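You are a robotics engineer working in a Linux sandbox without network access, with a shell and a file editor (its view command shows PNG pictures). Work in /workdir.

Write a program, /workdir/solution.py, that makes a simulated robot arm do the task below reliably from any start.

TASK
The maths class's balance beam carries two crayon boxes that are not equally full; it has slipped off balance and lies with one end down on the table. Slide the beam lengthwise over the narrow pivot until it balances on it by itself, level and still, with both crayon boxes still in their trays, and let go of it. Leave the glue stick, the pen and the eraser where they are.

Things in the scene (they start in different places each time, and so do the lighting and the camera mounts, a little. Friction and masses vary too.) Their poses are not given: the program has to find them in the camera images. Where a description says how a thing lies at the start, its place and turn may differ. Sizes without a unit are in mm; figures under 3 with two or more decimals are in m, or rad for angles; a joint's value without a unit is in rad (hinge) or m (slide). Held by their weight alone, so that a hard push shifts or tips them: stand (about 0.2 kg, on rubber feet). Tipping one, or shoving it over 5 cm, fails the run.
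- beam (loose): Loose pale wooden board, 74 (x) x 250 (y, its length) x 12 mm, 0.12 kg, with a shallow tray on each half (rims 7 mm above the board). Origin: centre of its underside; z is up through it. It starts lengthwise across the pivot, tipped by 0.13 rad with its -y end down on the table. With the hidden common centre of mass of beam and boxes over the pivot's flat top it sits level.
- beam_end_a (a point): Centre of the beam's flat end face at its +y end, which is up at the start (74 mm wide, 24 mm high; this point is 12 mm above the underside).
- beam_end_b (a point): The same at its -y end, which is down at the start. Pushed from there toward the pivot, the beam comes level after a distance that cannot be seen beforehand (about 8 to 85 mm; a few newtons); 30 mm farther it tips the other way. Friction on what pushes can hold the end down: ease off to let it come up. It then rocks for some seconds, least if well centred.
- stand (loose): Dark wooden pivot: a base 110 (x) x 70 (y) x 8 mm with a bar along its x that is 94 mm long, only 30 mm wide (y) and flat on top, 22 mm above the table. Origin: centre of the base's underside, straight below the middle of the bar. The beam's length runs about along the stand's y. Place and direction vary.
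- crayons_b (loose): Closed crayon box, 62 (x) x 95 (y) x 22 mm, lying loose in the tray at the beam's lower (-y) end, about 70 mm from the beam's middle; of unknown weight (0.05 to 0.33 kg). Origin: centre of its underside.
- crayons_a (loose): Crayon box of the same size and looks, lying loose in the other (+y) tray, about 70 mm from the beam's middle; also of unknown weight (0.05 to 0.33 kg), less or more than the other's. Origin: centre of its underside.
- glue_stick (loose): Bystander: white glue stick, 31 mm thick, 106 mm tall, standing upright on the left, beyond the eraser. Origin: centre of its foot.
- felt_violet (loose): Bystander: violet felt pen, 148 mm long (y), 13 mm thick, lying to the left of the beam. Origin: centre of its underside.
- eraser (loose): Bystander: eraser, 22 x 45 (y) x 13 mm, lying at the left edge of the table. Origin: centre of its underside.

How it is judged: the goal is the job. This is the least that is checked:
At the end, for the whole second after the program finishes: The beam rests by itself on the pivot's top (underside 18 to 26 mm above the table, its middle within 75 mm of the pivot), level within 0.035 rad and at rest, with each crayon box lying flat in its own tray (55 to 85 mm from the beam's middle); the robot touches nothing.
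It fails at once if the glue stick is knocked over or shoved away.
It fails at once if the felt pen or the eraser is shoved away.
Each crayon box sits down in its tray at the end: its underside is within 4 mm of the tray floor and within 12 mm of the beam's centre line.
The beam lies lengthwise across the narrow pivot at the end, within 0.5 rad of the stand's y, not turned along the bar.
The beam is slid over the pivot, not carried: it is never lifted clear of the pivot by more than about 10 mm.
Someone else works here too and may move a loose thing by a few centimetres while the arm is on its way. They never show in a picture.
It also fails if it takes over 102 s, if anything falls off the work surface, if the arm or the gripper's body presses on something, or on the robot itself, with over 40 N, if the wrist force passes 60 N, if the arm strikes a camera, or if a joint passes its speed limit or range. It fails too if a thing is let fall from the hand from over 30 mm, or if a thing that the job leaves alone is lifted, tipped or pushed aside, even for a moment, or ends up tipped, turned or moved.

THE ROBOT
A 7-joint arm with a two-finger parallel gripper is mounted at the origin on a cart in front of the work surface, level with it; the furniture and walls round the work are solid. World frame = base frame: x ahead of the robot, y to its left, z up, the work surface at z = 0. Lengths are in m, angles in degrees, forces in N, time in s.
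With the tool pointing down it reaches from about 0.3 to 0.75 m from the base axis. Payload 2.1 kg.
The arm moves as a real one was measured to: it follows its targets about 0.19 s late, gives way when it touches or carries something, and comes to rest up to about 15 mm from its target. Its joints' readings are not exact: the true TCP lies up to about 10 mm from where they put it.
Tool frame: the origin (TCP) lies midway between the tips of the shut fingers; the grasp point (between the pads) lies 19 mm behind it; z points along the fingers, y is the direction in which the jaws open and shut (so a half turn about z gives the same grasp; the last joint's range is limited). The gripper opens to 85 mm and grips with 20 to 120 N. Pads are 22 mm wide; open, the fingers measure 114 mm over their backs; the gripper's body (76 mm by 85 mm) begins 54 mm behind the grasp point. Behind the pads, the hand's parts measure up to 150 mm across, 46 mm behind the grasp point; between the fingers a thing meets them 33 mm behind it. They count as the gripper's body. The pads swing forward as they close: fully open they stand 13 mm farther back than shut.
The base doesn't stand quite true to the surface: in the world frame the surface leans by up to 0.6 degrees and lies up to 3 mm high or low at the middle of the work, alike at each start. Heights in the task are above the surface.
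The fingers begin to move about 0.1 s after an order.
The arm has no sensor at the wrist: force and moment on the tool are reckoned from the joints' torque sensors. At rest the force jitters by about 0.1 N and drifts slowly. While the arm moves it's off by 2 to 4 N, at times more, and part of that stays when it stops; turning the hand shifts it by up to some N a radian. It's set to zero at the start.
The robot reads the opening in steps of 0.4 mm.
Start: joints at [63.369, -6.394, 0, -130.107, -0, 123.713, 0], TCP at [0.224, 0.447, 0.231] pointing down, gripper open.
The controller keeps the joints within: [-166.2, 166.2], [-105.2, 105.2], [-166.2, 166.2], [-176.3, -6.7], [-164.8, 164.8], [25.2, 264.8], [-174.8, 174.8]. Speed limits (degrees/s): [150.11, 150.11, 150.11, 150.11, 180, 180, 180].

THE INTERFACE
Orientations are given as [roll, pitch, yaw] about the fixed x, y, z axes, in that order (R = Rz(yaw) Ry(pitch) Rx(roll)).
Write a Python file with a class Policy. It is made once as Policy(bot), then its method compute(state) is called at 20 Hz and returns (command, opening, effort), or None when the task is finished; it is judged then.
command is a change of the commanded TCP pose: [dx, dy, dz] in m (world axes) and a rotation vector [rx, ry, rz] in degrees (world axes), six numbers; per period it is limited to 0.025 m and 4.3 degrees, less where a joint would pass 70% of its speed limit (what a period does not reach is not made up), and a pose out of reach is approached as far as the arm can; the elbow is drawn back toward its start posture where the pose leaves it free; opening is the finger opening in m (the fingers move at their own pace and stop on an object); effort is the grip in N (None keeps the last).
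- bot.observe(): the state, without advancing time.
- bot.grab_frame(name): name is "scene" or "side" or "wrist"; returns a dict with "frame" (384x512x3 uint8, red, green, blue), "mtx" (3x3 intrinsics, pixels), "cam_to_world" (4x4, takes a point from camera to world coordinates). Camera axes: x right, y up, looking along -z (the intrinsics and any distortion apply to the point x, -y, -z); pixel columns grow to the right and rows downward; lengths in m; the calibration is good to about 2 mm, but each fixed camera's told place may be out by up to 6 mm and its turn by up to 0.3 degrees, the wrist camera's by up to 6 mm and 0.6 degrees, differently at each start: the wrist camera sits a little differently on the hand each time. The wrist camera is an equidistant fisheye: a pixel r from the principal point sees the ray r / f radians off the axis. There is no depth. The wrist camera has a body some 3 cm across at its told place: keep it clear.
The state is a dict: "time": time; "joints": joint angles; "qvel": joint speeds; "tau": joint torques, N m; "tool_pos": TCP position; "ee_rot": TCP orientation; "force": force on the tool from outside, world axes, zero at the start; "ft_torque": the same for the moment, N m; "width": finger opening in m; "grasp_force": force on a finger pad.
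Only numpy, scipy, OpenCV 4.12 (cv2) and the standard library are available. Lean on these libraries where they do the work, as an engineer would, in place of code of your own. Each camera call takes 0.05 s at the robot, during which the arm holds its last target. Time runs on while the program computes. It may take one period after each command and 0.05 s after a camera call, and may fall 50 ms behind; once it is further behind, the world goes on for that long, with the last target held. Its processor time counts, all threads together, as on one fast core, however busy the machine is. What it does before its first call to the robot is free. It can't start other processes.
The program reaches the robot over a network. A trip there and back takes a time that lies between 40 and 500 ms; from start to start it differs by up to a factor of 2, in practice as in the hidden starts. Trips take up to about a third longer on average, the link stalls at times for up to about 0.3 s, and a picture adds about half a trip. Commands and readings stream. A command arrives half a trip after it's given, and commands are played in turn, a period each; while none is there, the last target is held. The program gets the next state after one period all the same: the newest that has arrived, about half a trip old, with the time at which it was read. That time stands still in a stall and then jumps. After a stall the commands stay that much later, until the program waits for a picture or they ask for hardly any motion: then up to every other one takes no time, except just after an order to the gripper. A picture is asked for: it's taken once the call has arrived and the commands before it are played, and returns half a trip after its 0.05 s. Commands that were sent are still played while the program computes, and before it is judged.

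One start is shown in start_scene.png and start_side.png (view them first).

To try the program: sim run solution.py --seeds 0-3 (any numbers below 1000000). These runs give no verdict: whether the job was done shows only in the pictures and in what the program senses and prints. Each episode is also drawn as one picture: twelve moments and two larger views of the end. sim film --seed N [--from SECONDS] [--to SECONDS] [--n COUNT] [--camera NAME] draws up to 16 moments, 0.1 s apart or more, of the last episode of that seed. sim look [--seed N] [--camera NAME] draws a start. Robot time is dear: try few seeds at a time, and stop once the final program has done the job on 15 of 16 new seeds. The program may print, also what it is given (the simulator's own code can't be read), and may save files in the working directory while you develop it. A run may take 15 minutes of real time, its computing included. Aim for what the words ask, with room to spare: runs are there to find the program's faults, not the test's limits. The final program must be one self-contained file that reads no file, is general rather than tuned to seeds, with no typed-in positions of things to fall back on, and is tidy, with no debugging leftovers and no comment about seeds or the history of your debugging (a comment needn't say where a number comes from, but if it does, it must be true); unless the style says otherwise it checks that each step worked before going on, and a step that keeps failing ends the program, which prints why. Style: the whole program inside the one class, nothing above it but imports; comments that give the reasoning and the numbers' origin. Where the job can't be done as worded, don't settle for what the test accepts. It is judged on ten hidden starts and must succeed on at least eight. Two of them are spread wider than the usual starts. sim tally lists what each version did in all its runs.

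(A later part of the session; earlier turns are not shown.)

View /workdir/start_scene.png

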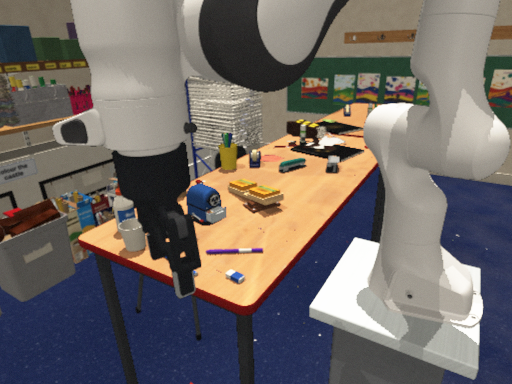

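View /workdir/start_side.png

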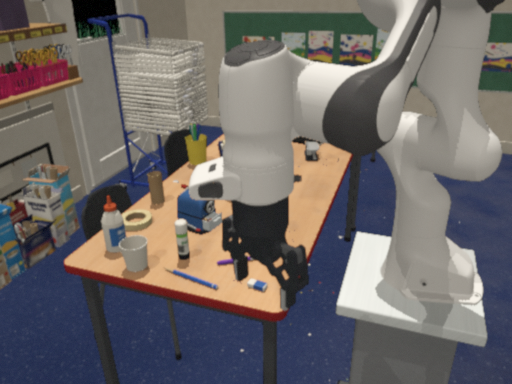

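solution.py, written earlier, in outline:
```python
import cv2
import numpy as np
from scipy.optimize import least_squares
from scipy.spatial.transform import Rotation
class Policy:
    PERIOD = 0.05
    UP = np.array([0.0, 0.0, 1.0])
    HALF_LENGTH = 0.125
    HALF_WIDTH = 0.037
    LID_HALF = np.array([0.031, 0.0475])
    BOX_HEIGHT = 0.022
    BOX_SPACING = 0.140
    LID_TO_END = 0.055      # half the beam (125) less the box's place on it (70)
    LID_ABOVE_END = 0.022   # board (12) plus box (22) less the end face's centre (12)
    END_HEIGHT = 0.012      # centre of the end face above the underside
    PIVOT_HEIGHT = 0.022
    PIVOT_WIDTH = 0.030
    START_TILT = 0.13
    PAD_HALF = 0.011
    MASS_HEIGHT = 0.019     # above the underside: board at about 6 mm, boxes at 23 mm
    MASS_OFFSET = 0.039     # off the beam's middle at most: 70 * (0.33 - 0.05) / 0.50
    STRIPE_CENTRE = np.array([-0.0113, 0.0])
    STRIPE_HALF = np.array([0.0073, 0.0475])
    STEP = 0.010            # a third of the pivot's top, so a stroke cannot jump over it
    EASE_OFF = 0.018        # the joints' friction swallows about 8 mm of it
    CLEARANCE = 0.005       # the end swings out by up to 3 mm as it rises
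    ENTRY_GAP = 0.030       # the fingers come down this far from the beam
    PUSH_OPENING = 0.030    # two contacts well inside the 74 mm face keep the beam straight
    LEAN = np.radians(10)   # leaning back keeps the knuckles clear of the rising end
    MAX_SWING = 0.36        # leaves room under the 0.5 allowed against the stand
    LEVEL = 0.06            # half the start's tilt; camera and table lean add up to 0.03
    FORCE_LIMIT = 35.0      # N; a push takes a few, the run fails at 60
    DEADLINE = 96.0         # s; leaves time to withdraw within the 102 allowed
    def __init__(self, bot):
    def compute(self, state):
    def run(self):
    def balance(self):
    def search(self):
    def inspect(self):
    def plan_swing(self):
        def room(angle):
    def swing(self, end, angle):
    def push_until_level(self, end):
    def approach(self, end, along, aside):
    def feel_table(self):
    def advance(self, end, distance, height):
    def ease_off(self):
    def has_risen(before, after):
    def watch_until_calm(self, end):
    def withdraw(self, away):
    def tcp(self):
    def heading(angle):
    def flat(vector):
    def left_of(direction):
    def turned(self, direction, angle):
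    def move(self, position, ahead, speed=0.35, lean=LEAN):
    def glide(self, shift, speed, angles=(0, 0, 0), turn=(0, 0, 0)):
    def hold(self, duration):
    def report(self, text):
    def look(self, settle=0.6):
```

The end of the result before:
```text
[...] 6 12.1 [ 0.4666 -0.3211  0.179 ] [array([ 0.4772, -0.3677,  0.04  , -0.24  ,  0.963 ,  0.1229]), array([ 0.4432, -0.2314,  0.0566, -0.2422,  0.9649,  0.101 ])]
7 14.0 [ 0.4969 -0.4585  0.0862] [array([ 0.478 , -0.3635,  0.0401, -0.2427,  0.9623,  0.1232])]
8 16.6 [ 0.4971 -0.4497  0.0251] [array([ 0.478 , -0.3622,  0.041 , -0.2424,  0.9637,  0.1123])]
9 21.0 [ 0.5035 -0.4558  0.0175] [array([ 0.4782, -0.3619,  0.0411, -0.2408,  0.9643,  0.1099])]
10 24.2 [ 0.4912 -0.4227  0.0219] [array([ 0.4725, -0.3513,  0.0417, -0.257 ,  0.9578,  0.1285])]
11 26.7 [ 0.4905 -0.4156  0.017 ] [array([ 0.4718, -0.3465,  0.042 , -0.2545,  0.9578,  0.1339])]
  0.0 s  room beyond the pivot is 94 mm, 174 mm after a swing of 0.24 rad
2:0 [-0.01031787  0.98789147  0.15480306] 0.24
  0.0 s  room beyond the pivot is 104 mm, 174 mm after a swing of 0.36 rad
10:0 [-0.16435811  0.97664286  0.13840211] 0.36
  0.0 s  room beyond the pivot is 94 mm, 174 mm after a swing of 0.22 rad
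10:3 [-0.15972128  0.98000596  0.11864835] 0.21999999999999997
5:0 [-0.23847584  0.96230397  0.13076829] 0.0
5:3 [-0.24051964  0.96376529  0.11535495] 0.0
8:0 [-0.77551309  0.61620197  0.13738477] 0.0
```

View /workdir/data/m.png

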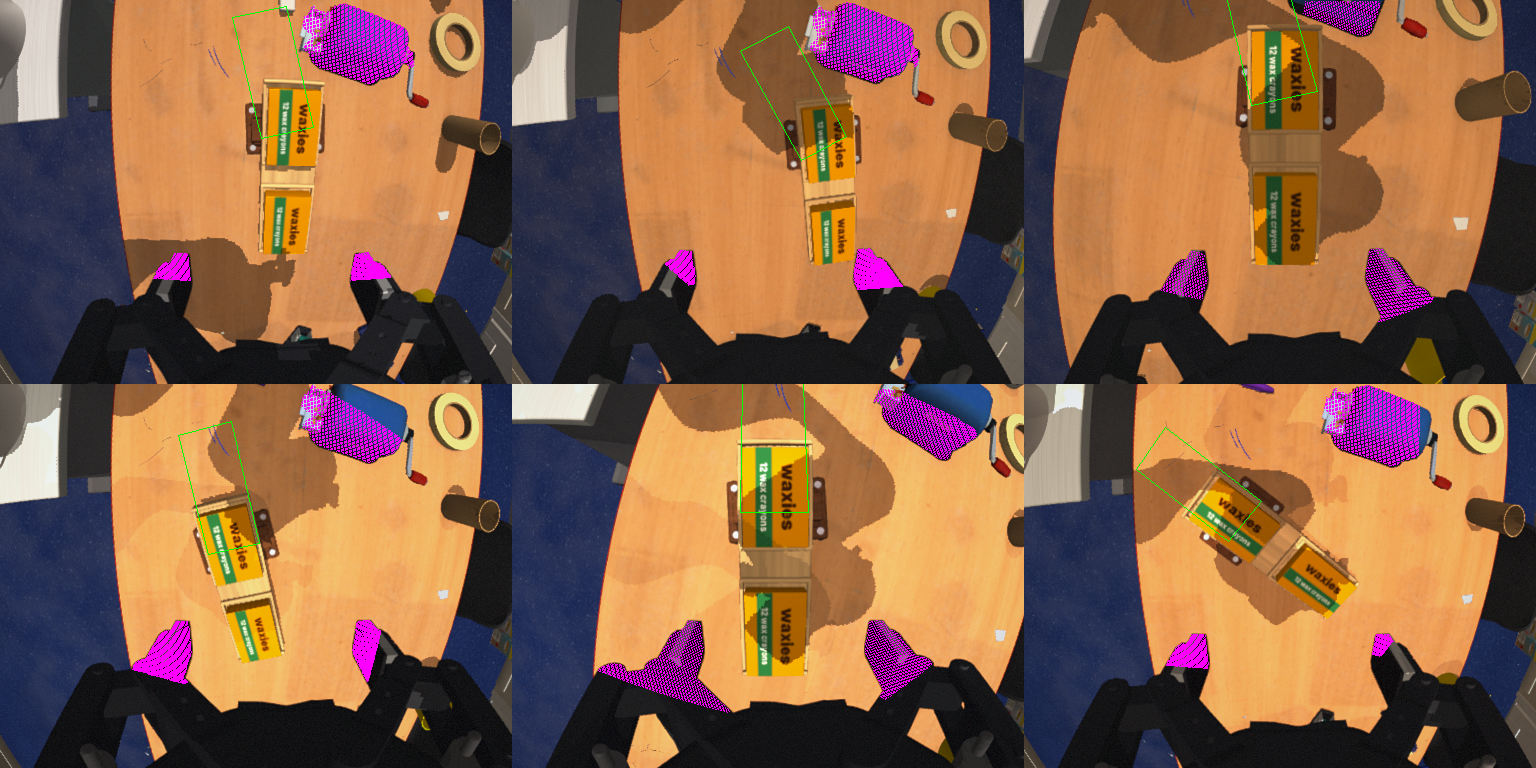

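```bash
cd /workdir; cat > dev/conv.py <<'E'
import pickle,sys,numpy as np,time
sys.path.insert(0,'/workdir')
import solution
from scipy.optimize import least_squares as ls
np.set_printoptions(precision=4,suppress=True,linewidth=200)
rec=[]
def spy(f,x0,**k):
    r=ls(f,x0,**k); 
    a=ls(f,x0,method='lm',x_scale=k['x_scale'],max_nfev=200); b=ls(f,a.x,**k)
    rec.append((r.cost,b.cost))
    if abs(r.cost-b.cost)>0.05*min(r.cost,b.cost) and 0.015<r.x[2]<0.1: print(tag,r.x,round(r.cost,1),r.nfev,r.status,'|',b.x,round(b.cost,1),a.nfev,b.nfev)
    return r
solution.least_squares=spy
p=solution.Policy.__new__(solution.Policy)
for s in sys.argv[1:]:
  for i,(n,f,st) in enumerate(pickle.load(open(f'data/r{s}.pkl','rb'))[1]):
    tag=(s,i);p.shot=f; l=[p.fit_lid(*q) for q in p.outlines()]
print(len(rec))
E
python3 dev/conv.py 2 5 8 10
```

```text
('2', 16) [ 0.5166 -0.1539  0.0653  0.0115  0.2319  0.0194] 0.2 37 2 | [ 0.5176 -0.1312 -0.0537 -1.5721  0.0097 -1.8761] 40.9 13 5
('5', 9) [ 0.4782 -0.3619  0.0411  0.2447  0.1101  0.0551] 120.0 17 2 | [ 0.4781 -0.3643  0.0349  0.2781 -0.4049 -0.0646] 212.7 39 15
('8', 26) [ 0.402  -0.1829  0.0342  0.8906  0.7659  0.026 ] 261.2 22 2 | [ 0.3911 -0.174   0.0517  0.8854  1.5194  0.0161] 65.7 14 7
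('10', 2) [ 0.5753 -0.3402  0.0379  0.1566  0.0312 -0.0121] 11.9 13 2 | [ 0.5753 -0.3405  0.0362  0.1552  0.1106 -0.0163] 9.0 6 4
('10', 3) [ 0.5533 -0.2039  0.0557  0.1613  0.1206  0.0139] 7.8 12 2 | [ 0.5533 -0.2036  0.0567  0.162   0.0708  0.0254] 8.9 8 5
('10', 4) [ 0.5533 -0.2038  0.0562  0.1618  0.0734  0.0318] 12.5 13 2 | [ 0.5533 -0.204   0.0548  0.1607  0.1378  0.015 ] 9.9 7 4
('10', 38) [ 0.5321 -0.158   0.0532  0.173  -0.0354  0.0132] 6.3 11 2 | [ 0.5322 -0.1584  0.0528  0.1726  0.0015  0.0095] 7.7 6 5
('10', 39) [ 0.5321 -0.158   0.0531  0.173  -0.0276  0.0204] 6.6 9 2 | [ 0.5322 -0.1583  0.0529  0.1728 -0.0038  0.018 ] 7.6 6 4
146
```

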